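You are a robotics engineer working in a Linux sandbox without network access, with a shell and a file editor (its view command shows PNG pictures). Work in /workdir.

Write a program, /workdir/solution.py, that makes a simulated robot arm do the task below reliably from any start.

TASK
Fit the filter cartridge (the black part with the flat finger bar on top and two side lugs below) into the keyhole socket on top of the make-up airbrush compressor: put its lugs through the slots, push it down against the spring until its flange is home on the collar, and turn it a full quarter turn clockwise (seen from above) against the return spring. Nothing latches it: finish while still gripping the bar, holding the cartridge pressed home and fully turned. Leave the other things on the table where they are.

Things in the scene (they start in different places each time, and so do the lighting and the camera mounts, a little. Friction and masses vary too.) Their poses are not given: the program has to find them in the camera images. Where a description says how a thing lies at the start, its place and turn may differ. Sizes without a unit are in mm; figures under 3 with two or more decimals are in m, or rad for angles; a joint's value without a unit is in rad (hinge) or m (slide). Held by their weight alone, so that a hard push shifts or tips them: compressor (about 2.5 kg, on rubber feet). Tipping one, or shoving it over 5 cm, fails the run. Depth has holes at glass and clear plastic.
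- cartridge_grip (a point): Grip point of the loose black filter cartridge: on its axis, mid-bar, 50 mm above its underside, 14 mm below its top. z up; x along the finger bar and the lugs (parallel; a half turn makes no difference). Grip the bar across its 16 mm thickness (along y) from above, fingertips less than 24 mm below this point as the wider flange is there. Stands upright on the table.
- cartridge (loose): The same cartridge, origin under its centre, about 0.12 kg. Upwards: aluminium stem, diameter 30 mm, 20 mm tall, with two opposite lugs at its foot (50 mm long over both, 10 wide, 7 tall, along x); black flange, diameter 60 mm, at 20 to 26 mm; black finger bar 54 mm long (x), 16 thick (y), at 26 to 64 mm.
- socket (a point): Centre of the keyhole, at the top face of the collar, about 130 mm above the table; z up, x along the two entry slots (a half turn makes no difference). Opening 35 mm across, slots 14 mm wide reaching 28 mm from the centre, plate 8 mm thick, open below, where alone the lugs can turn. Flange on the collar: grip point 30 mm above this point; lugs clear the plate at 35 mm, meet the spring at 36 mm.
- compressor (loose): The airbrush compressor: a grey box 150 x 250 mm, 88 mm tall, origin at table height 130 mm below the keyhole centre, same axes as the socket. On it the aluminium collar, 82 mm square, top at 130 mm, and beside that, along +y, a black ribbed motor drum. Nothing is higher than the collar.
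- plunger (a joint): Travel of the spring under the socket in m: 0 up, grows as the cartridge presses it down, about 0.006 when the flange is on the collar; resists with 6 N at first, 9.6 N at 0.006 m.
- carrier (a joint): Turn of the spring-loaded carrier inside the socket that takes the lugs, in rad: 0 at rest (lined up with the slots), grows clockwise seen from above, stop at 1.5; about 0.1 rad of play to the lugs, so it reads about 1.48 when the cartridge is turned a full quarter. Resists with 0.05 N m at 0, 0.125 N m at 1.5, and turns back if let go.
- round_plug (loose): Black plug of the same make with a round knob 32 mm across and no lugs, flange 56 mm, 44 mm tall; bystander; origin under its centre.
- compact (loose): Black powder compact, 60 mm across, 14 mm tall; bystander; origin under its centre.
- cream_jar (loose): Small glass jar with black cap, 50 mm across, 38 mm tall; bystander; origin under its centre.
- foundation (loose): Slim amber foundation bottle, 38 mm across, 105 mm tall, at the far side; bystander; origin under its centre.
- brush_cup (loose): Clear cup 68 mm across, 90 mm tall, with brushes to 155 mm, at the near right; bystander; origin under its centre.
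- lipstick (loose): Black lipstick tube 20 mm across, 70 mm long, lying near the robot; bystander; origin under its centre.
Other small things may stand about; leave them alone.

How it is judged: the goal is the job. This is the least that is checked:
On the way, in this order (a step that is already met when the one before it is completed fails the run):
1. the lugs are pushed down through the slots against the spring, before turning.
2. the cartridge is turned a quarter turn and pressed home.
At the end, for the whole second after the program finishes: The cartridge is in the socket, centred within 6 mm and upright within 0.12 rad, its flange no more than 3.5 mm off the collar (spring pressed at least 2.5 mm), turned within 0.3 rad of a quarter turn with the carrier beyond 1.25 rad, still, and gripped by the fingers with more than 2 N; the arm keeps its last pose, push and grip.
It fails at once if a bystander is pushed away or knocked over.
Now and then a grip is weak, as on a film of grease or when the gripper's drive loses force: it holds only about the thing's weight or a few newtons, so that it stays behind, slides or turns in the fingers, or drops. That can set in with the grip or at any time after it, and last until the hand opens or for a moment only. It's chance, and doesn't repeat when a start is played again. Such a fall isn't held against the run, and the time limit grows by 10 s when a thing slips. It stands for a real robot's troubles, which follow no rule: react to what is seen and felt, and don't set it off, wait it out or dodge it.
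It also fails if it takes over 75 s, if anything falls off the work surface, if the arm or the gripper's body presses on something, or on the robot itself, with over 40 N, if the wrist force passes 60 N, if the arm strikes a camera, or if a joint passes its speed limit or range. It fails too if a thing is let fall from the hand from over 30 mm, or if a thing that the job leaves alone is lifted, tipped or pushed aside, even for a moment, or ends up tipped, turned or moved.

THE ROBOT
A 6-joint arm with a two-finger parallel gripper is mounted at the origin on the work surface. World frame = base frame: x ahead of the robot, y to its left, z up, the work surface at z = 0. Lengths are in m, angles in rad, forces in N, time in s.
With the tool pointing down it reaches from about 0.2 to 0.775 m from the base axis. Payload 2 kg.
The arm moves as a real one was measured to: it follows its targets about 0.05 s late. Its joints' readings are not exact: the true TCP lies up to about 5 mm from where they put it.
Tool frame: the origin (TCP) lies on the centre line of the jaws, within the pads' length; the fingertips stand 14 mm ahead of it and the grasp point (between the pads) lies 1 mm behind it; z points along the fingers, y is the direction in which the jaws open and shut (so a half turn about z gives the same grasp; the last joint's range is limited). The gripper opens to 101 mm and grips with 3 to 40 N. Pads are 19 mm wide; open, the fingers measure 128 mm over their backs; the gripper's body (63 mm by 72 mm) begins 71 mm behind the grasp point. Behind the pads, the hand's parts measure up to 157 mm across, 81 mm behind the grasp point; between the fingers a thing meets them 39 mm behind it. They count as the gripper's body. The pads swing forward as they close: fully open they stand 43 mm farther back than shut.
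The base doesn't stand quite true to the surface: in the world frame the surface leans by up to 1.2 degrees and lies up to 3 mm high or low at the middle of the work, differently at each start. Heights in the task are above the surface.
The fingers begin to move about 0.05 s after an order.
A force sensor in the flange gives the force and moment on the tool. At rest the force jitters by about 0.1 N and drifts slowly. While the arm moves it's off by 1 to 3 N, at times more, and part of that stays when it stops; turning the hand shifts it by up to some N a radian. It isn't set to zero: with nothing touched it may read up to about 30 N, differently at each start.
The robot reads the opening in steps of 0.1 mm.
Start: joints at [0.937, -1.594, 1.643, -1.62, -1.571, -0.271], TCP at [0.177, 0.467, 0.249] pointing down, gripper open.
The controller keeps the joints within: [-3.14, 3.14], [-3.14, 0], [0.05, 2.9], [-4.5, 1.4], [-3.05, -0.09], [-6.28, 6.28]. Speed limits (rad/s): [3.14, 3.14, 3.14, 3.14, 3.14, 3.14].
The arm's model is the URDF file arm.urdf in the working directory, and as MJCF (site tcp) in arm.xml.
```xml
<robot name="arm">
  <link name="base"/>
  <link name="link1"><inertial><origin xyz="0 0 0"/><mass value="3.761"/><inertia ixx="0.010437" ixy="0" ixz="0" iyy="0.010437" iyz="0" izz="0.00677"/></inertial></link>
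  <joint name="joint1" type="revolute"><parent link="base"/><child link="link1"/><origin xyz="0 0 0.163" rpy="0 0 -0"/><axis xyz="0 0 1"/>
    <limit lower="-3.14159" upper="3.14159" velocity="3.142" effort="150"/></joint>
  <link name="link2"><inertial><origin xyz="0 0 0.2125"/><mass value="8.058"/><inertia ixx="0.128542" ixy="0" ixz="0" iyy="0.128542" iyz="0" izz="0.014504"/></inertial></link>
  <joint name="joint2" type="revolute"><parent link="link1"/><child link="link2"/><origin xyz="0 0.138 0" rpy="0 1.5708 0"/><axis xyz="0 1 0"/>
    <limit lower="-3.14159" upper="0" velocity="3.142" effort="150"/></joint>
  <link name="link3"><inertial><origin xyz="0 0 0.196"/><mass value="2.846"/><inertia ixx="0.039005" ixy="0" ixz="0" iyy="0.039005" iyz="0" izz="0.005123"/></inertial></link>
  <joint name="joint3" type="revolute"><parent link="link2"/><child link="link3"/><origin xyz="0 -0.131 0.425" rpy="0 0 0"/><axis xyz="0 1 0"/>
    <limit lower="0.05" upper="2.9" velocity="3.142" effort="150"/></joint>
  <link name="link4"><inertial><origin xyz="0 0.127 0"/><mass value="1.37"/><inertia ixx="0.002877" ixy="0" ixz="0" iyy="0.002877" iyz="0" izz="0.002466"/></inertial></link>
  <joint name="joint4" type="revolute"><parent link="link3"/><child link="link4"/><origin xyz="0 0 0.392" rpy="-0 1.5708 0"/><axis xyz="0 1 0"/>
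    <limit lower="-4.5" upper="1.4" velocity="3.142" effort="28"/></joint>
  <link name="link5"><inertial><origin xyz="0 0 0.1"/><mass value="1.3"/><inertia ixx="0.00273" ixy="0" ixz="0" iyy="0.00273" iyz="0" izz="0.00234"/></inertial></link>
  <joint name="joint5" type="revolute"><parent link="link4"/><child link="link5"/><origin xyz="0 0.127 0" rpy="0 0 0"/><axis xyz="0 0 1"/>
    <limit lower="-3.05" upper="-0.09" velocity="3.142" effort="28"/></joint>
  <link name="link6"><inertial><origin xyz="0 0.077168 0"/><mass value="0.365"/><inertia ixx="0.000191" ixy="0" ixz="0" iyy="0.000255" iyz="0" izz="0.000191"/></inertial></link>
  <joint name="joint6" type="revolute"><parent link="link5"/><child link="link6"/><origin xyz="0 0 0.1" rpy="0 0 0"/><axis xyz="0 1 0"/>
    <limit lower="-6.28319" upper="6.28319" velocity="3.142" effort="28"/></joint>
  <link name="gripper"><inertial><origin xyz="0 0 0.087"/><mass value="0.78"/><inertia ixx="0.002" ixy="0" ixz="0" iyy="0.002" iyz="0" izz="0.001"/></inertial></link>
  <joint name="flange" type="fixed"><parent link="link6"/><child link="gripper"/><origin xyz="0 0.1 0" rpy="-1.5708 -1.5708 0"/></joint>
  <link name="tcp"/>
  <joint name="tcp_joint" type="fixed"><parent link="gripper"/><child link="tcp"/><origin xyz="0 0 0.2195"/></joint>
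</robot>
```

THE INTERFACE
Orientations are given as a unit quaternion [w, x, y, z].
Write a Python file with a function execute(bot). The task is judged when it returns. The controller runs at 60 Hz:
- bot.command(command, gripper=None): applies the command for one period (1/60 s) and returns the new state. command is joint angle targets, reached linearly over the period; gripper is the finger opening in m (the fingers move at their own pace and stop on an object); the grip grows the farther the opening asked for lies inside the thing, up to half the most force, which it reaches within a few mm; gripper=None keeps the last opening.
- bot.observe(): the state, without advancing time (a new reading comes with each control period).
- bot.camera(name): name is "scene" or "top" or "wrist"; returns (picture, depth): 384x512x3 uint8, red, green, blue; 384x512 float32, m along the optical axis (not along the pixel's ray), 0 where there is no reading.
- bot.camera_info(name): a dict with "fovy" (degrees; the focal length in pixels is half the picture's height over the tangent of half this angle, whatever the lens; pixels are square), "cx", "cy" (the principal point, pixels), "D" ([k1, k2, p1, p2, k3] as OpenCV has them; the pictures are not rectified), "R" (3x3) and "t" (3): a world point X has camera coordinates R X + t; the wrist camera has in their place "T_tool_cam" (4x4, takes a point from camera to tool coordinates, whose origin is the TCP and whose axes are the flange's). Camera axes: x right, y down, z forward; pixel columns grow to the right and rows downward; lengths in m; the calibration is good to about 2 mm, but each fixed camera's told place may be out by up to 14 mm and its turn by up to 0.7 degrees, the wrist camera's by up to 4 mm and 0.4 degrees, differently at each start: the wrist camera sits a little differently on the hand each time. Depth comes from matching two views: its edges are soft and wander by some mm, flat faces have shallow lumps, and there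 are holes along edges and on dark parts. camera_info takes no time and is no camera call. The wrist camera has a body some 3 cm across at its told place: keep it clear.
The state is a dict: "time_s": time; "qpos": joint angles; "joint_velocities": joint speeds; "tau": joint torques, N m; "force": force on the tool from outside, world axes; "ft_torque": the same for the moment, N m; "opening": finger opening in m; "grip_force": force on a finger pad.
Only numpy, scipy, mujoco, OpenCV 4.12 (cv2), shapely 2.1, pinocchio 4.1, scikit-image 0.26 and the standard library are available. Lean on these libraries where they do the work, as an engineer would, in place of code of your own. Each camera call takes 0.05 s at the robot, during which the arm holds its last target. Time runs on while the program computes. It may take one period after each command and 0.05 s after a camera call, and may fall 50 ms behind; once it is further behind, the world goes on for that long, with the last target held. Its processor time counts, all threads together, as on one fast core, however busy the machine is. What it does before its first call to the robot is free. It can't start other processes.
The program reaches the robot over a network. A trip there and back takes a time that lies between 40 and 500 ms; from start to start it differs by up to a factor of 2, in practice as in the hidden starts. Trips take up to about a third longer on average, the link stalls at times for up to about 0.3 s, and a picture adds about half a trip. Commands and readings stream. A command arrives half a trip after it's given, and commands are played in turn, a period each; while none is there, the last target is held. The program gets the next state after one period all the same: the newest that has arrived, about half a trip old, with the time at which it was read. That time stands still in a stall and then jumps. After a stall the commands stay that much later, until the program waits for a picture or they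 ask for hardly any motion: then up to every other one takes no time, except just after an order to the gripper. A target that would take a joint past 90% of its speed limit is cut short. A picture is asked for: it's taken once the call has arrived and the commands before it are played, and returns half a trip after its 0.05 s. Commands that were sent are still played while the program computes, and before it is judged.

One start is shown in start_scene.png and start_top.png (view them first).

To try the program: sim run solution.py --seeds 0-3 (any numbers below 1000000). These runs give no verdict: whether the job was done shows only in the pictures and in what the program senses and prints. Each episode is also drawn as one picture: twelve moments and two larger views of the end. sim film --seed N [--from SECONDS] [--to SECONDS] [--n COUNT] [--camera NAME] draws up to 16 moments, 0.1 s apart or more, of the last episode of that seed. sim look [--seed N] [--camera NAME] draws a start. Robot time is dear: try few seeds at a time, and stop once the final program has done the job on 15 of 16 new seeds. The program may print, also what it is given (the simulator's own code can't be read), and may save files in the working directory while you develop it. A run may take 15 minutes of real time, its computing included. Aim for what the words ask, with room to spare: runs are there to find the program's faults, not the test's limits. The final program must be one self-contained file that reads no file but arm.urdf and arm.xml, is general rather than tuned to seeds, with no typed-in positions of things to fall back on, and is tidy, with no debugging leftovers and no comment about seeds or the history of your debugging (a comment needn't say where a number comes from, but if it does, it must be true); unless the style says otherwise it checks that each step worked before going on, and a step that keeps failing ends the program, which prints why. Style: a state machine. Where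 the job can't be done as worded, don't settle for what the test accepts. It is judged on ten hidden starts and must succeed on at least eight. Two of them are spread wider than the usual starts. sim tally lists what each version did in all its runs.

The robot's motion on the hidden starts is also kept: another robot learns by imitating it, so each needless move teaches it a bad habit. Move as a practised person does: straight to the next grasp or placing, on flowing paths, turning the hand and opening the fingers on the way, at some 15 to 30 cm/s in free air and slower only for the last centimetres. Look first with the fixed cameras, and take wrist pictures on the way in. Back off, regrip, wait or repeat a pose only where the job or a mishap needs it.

```bash
cd /workdir; ls -la; cat arm.xml; sim --help; nproc
```

View /workdir/start_scene.png

View /workdir/start_top.png

```text
total 512
drwxr-xr-x  3 agent agent   4096 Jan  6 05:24 .
drwxr-xr-x 23 root  root    4096 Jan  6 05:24 ..
-rw-r--r--  1 agent agent   2854 Jan  1  1970 arm.urdf
-rw-r--r--  1 agent agent   1909 Jan  1  1970 arm.xml
drwxr-xr-x  2 agent agent   4096 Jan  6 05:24 pics
-rw-r--r--  1 agent agent 249072 Jan  1  1970 start_scene.png
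-rw-r--r--  1 agent agent 250053 Jan  1  1970 start_top.png
<mujoco model="arm">
  <compiler angle="radian" eulerseq="XYZ"/>
  <worldbody>
    <body name="link1" pos="0 0 0.163" euler="0 0 -0">
      <joint name="joint1" axis="0 0 1" range="-3.14159 3.14159" armature="2.91"/>
      <inertial pos="0 0 0" mass="3.761" fullinertia="0.010437 0.010437 0.00677 0 0 0"/>
      <body name="link2" pos="0 0.138 0" euler="0 1.5708 0">
        <joint name="joint2" axis="0 1 0" range="-3.14159 0" armature="2.91"/>
        <inertial pos="0 0 0.2125" mass="8.058" fullinertia="0.128542 0.128542 0.014504 0 0 0"/>
        <body name="link3" pos="0 -0.131 0.425" euler="0 0 0">
          <joint name="joint3" axis="0 1 0" range="0.05 2.9" armature="2.58"/>
          <inertial pos="0 0 0.196" mass="2.846" fullinertia="0.039005 0.039005 0.005123 0 0 0"/>
          <body name="link4" pos="0 0 0.392" euler="-0 1.5708 0">
            <joint name="joint4" axis="0 1 0" range="-4.5 1.4" armature="0.302"/>
            <inertial pos="0 0.127 0" mass="1.37" fullinertia="0.002877 0.002877 0.002466 0 0 0"/>
            <body name="link5" pos="0 0.127 0" euler="0 0 0">
              <joint name="joint5" axis="0 0 1" range="-3.05 -0.09" armature="0.297"/>
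              <inertial pos="0 0 0.1" mass="1.3" fullinertia="0.00273 0.00273 0.00234 0 0 0"/>
              <body name="link6" pos="0 0 0.1" euler="0 0 0">
                <joint name="joint6" axis="0 1 0" range="-6.28319 6.28319" armature="0.292"/>
                <inertial pos="0 0.077168 0" mass="0.365" fullinertia="0.000191 0.000255 0.000191 0 0 0"/>
                <body name="gripper" pos="0 0.1 0" euler="-1.5708 -1.5708 0">
                  <inertial pos="0 0 0.087" mass="0.78" diaginertia="0.002 0.002 0.001"/>
                  <site name="tcp" pos="0 0 0.2195"/>
                </body>
              </body>
            </body>
          </body>
        </body>
      </body>
    </body>
  </worldbody>
</mujoco>usage: sim [-h] {run,look,film,tally} ...

positional arguments:
  {run,look,film,tally}

options:
  -h, --help            show this help message and exit
4
```

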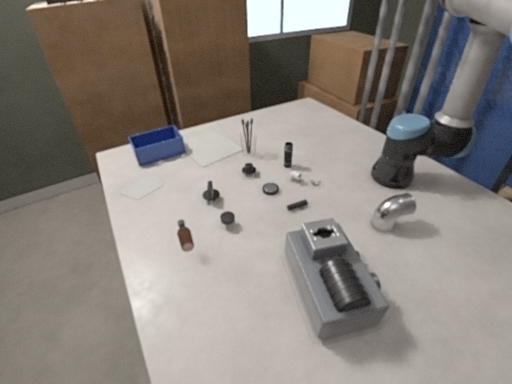

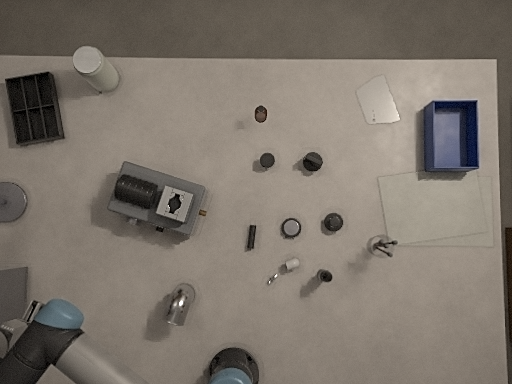

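```bash
cd /workdir; for c in run look film tally; do sim $c --help; done; ls pics; python -V
cat > cap.py <<'E'
import numpy as np, pickle, time, os
def execute(bot):
    d={}
    d['s']=bot.observe()
    for n in ['top','scene','wrist']:
        d[n]=bot.camera(n); d[n+'_i']=bot.camera_info(n)
        print(n,bot.observe()['time_s'])
    print(d['s']); print({k:v for k,v in d.items() if k.endswith('_i')})
    os.makedirs('data',exist_ok=True)
    k=len(os.listdir('data'))
    pickle.dump(d,open('data/c%d_%d.pkl'%(k,time.time()*1000%100000),'wb'))
E
sim run cap.py --seeds 0-0; ls data
```

```text
usage: sim run [-h] [--seeds SEEDS] [--film] program

positional arguments:
  program

options:
  -h, --help     show this help message and exit
  --seeds SEEDS
  --film
usage: sim look [-h] [--seed SEED] [--camera CAMERA]

options:
  -h, --help       show this help message and exit
  --seed SEED
  --camera CAMERA
usage: sim film [-h] [--seed SEED] [--from START] [--to STOP] [--n N]
                [--camera CAMERA]

options:
  -h, --help       show this help message and exit
  --seed SEED
  --from START
  --to STOP
  --n N
  --camera CAMERA
usage: sim tally [-h] [program]

positional arguments:
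  program

options:
  -h, --help  show this help message and exit
Python 3.13.15
seed 0: ran (2.71 s)
  peaks (forces smoothed over 0.04 s; joint_speed as a share of its limit): {'wrist_N': 0.03, 'joint_speed': 0.0}
  printed:
    top 0.3167
    scene 0.8167
    wrist 1.2417
    {'time_s': 0.0, 'qpos': array([ 0.936696, -1.5939  ,  1.6434  , -1.6203  , -1.5708  , -0.271308]), 'joint_velocities': array([ 0.00081886, -0.00013641, -0.0010852 , -0.00069253, -0.00083462,
           -0.00034529]), 'tau': array([ 2.24621316e-02, -2.17060875e+01, -2.24615083e+01, -2.42445741e+00,
           -2.62787375e-02,  1.93737678e-02]), 'force': array([  3.99849105,   7.41996732, -12.41153185]), 'ft_torque': array([ 0.18592576, -0.23520812, -0.07957646]), 'grip_force': 0.0, 'opening': 0.10084800000000001}
    {'top_i': {'fovy': 41.67086464216175, 'cx': 259.58715034329117, 'cy': 196.64241809710038, 'D': array([0.05563021, 0.        , 0.        , 0.        , 0.        ]), 'R': array([[-0.01303716, -0.99986105, -0.01038812],
           [-0.99549728,  0.01395436, -0.09375735],
           [ 0.09388929,  0.00911902, -0.99554088]]), 't': array([-0.08575204,  0.54637197,  1.46463267])}, 'scene_i': {'fovy': 69.31369629135763, 'cx': 255.5161759121722, 'cy': 190.4030947798125, 'D': array([-0.06013226,  0.        ,  0.        ,  0.        ,  0.        ]), 'R': array([[-0.86490372,  0.50154738,  0.01979336],
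           [ 0.31739093,  0.57702958, -0.75252898],
           [-0.38885029, -0.64458288, -0.65826162]]), 't': array([ 0.48485306, -0.04412467,  1.04967198])}, 'wrist_i': {'fovy': 58.020826806301336, 'cx': 257.17696169658257, 'cy': 189.61189445562877, 'D': array([-0.081393,  0.      ,  0.      ,  0.      ,  0.      ]), 'T_tool_cam': array([[-1.15519778e-03, -9.27312394e-01, -3.74286508e-01,
             8.41933225e-02],
           [ 9.99999002e-01, -1.37543782e-03,  3.21315107e-04,
             9.99813295e-03],
           [-8.12767299e-04, -3.74285763e-01,  9.27313058e-01,
            -1.59528582e-01],
           [ 0.00000000e+00,  0.00000000e+00,  0.00000000e+00,
             1.00000000e+00]])}}
1 run
c0_55056.pkl
```

```bash
cd /workdir; sed -i '/print(d/d' cap.py; for s in 1 2 3 4 5 6 7 8 9 10 11; do sim run cap.py --seeds $s-$s | grep -E 'seed|top|scene|wrist '|tr '\n' ' '; echo; done; ls data pics
cat > v.py <<'E'
import pickle,glob,numpy as np,cv2
fs=sorted(glob.glob('data/c*.pkl'),key=lambda f:int(f.split('/c')[1].split('_')[0]))
D=[pickle.load(open(f,'rb')) for f in fs]
for n in ['top','scene']:
    cv2.imwrite(n+'_all.png',np.vstack([np.hstack([D[i*3+j][n][0][...,::-1] for j in range(3)]) for i in range(4)]))
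E
python v.py
```

View /workdir/top_all.png

View /workdir/scene_all.png

```text
seed 1: ran (2.48 s)     top 0.2917     scene 0.6333     wrist 1.0 
seed 2: ran (2.66 s)     top 0.2917     scene 0.775     wrist 1.2167 
seed 3: ran (2.43 s)     top 0.2833     scene 0.6167     wrist 1.0333 
seed 4: ran (2.82 s)     top 0.3667     scene 0.9417     wrist 1.3917 
seed 5: ran (3.17 s)     top 0.5167     scene 1.075     wrist 1.6667 
seed 6: ran (2.46 s)     top 0.2417     scene 0.6583     wrist 0.95 
seed 7: ran (2.68 s)     top 0.3583     scene 0.8     wrist 1.25 
seed 8: ran (3.12 s)     top 0.4333     scene 1.025     wrist 1.6583 
seed 9: ran (2.48 s)     top 0.3083     scene 0.7167     wrist 1.0667 
seed 10: ran (2.91 s)     top 0.35     scene 0.9083     wrist 1.4583 
seed 11: ran (2.76 s)     top 0.3917     scene 0.7917     wrist 1.2833 
data:
c0_55056.pkl
c10_99428.pkl
c11_3002.pkl
c1_68247.pkl
c2_71937.pkl
c3_74933.pkl
c4_78347.pkl
c5_81873.pkl
c6_85139.pkl
c7_88575.pkl
c8_92332.pkl
c9_95666.pkl

pics:
```

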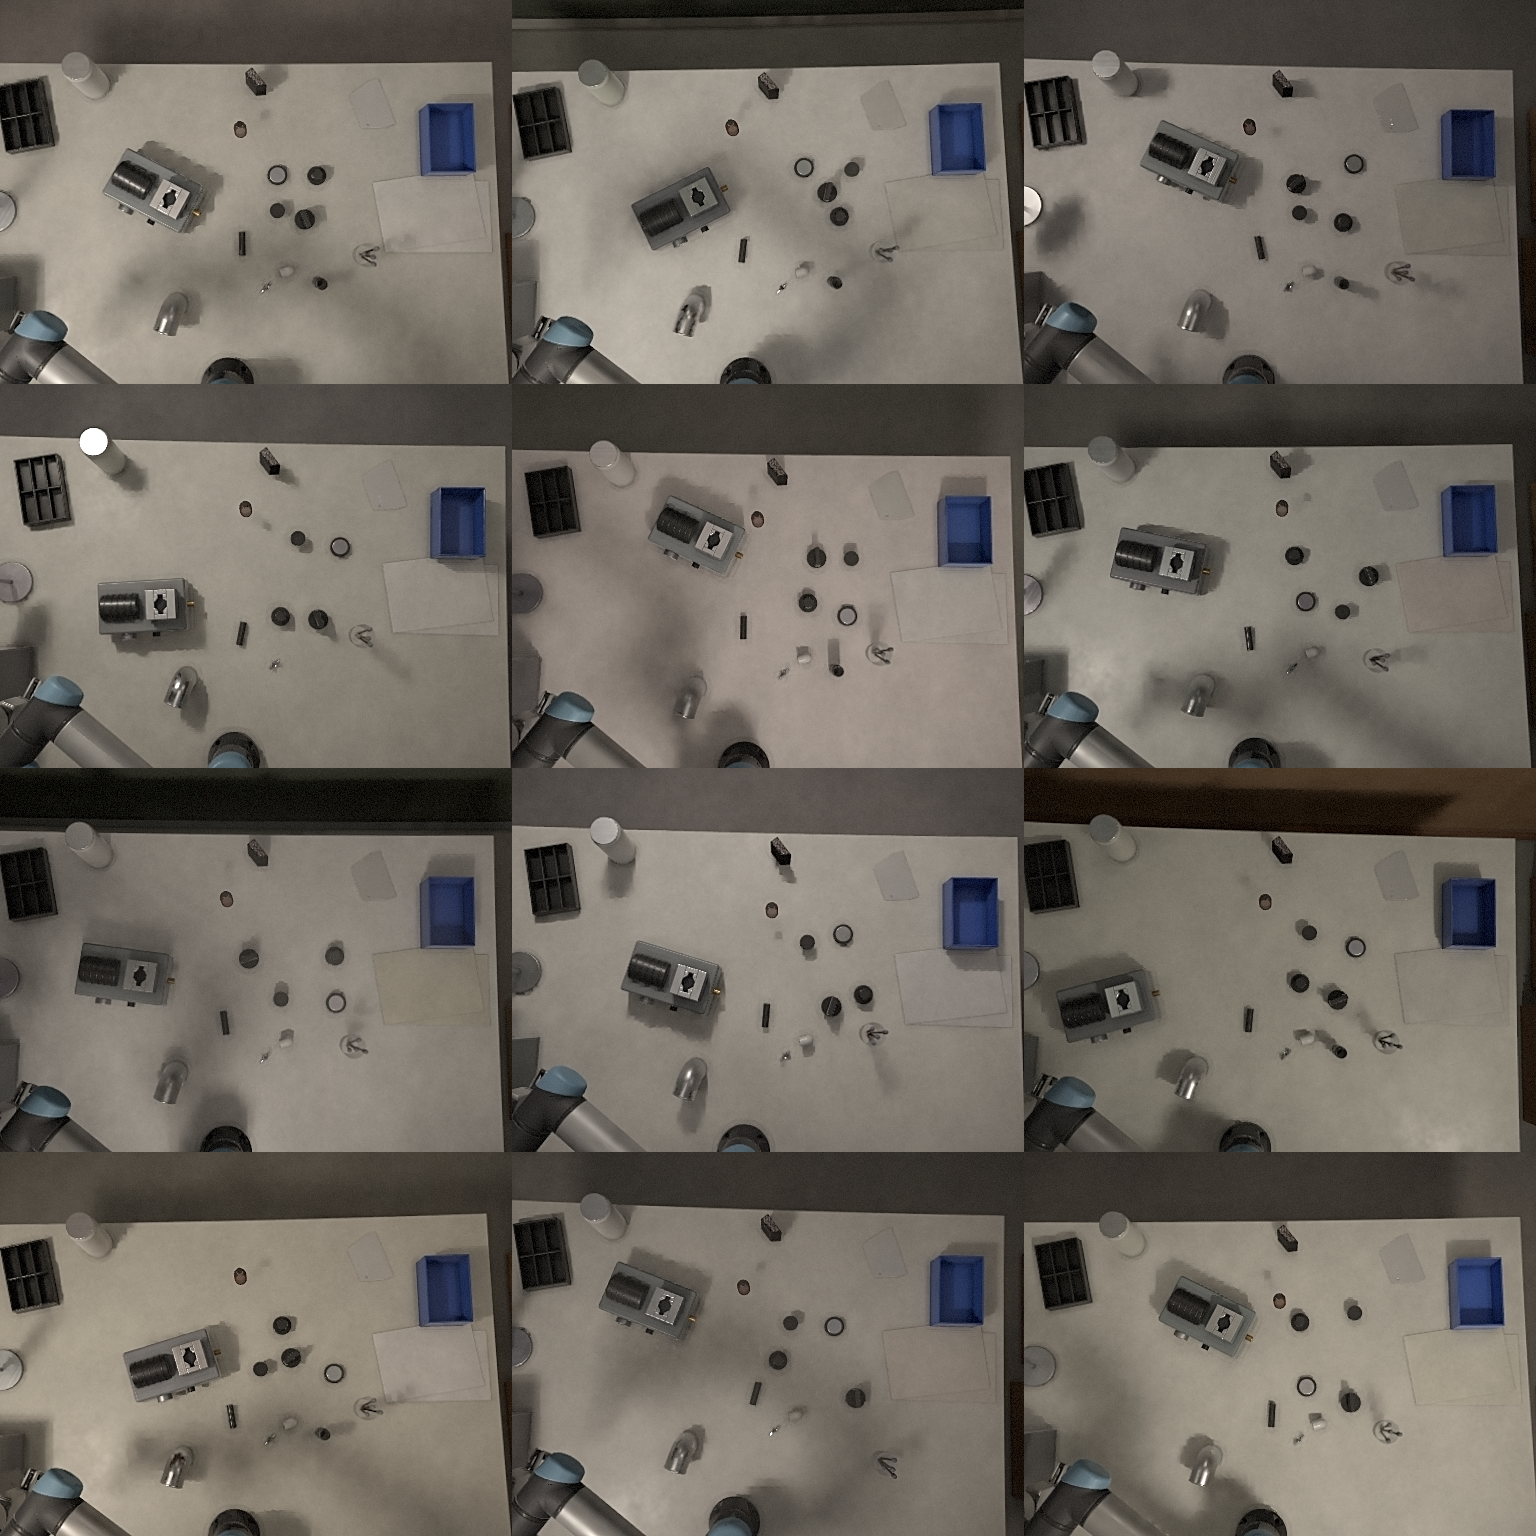

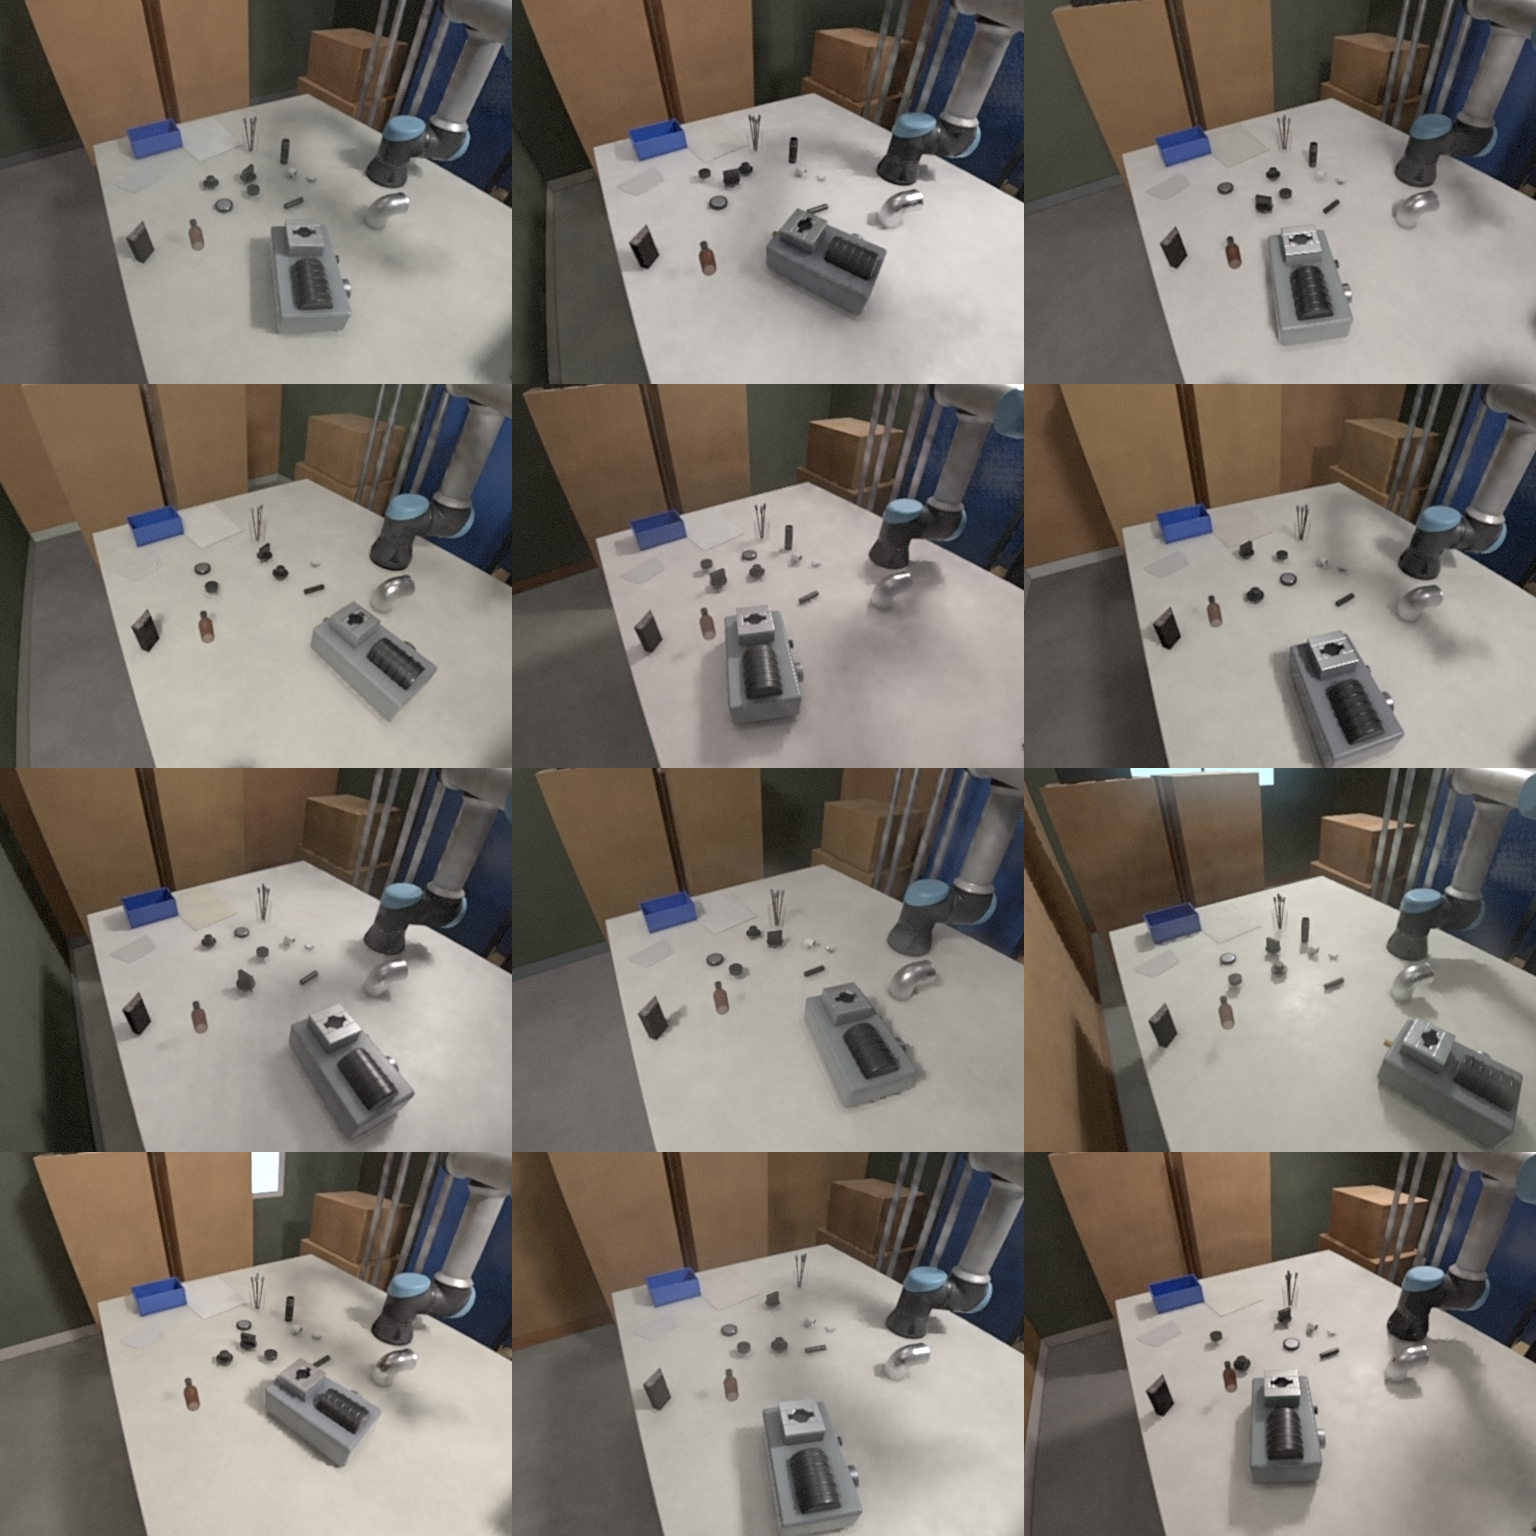

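```bash
cd /workdir; cat > lib0.py <<'E'
import pickle,glob,numpy as np,cv2
fs=sorted(glob.glob('data/c*.pkl'),key=lambda f:int(f.split('/c')[1].split('_')[0]))
D=[pickle.load(open(f,'rb')) for f in fs]
def cloud(dep,i):
    f=192/np.tan(np.radians(i['fovy']/2));K=np.array([[f,0,i['cx']],[0,f,i['cy']],[0,0,1]])
    u,v=np.meshgrid(np.arange(512.),np.arange(384.))
    n=cv2.undistortPoints(np.stack([u,v],-1).reshape(-1,1,2),K,i['D']).reshape(384,512,2)
    P=np.dstack([n,np.ones((384,512))])*dep[...,None]
    return (P-i['t'])@i['R']
E
cat > v.py <<'E'
from lib0 import *
rows=[]
for k in [0,1,6]:
  r=[]
  for n,sl in [('top',np.s_[120:270,90:370]),('scene',np.s_[130:280,130:410])]:
    im,dep=D[k][n];P=cloud(dep,D[k][n+'_i'])
    h=cv2.applyColorMap(np.clip((P[...,2]+.02)/.17*255,0,255).astype('u1'),cv2.COLORMAP_TURBO);h[dep==0]=0
    r.append(np.vstack([cv2.resize(a[sl],None,fx=3,fy=3,interpolation=cv2.INTER_NEAREST) for a in (im[...,::-1],h)]))
  rows.append(np.hstack(r))
cv2.imwrite('a.png',np.vstack(rows[:2]))
cv2.imwrite('b.png',np.hstack([D[0]['wrist'][0][...,::-1],cv2.applyColorMap((D[0]['wrist'][1]*400).clip(0,255).astype('u1'),cv2.COLORMAP_TURBO)]))
for d in D: print(d['wrist_i']['fovy'],d['wrist_i']['D'][0],d['wrist_i']['T_tool_cam'][:3,3],d['wrist_i']['T_tool_cam'][:3,2],d['s']['qpos'])
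E
python v.py
```

View /workdir/a.png

View /workdir/b.png

```text
58.020826806301336 -0.08139299526963428 [ 0.08419332  0.00999813 -0.15952858] [-3.74286508e-01  3.21315107e-04  9.27313058e-01] [ 0.936696 -1.5939    1.6434   -1.6203   -1.5708   -0.271308]
58.020826806301336 -0.08139299526963428 [ 0.08419309  0.00999824 -0.1595269 ] [-3.74286508e-01  3.21315107e-04  9.27313058e-01] [ 0.936696 -1.5939    1.6434   -1.6203   -1.5708   -0.271296]
58.020826806301336 -0.08139299526963428 [ 0.08419492  0.00999849 -0.15952474] [-3.74286508e-01  3.21315107e-04  9.27313058e-01] [ 0.936708 -1.5939    1.6434   -1.6203   -1.5708   -0.271296]
58.020826806301336 -0.08139299526963428 [ 0.08419389  0.00999825 -0.15952744] [-3.74286508e-01  3.21315107e-04  9.27313058e-01] [ 0.936696 -1.5939    1.6434   -1.6203   -1.5708   -0.271296]
58.020826806301336 -0.08139299526963428 [ 0.08419232  0.0099982  -0.1595269 ] [-3.74286508e-01  3.21315107e-04  9.27313058e-01] [ 0.936696 -1.5939    1.6434   -1.6203   -1.5708   -0.271296]
58.020826806301336 -0.08139299526963428 [ 0.08419516  0.00999843 -0.15952581] [-3.74286508e-01  3.21315107e-04  9.27313058e-01] [ 0.936696 -1.5939    1.6434   -1.6203   -1.5708   -0.271308]
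58.020826806301336 -0.08139299526963428 [ 0.08419321  0.00999823 -0.15952713] [-3.74286508e-01  3.21315107e-04  9.27313058e-01] [ 0.936696 -1.5939    1.6434   -1.6203   -1.5708   -0.271296]
58.020826806301336 -0.08139299526963428 [ 0.08419199  0.00999826 -0.15952574] [-3.74286508e-01  3.21315107e-04  9.27313058e-01] [ 0.936696 -1.5939    1.6434   -1.6203   -1.5708   -0.271296]
58.020826806301336 -0.08139299526963428 [ 0.08419502  0.0099985  -0.15952454] [-3.74286508e-01  3.21315107e-04  9.27313058e-01] [ 0.936696 -1.5939    1.6434   -1.6203   -1.5708   -0.271296]
58.020826806301336 -0.08139299526963428 [ 0.08419383  0.00999836 -0.15952578] [-3.74286508e-01  3.21315107e-04  9.27313058e-01] [ 0.936708 -1.5939    1.6434   -1.6203   -1.5708   -0.271296]
58.020826806301336 -0.08139299526963428 [ 0.08419334  0.0099982  -0.15952767] [-3.74286508e-01  3.21315107e-04  9.27313058e-01] [ 0.936696 -1.5939    1.6434   -1.6203   -1.5708   -0.271296]
58.020826806301336 -0.08139299526963428 [ 0.08419371  0.00999849 -0.15952375] [-3.74286508e-01  3.21315107e-04  9.27313058e-01] [ 0.936708 -1.5939    1.6434   -1.6203   -1.5708   -0.271296]
```

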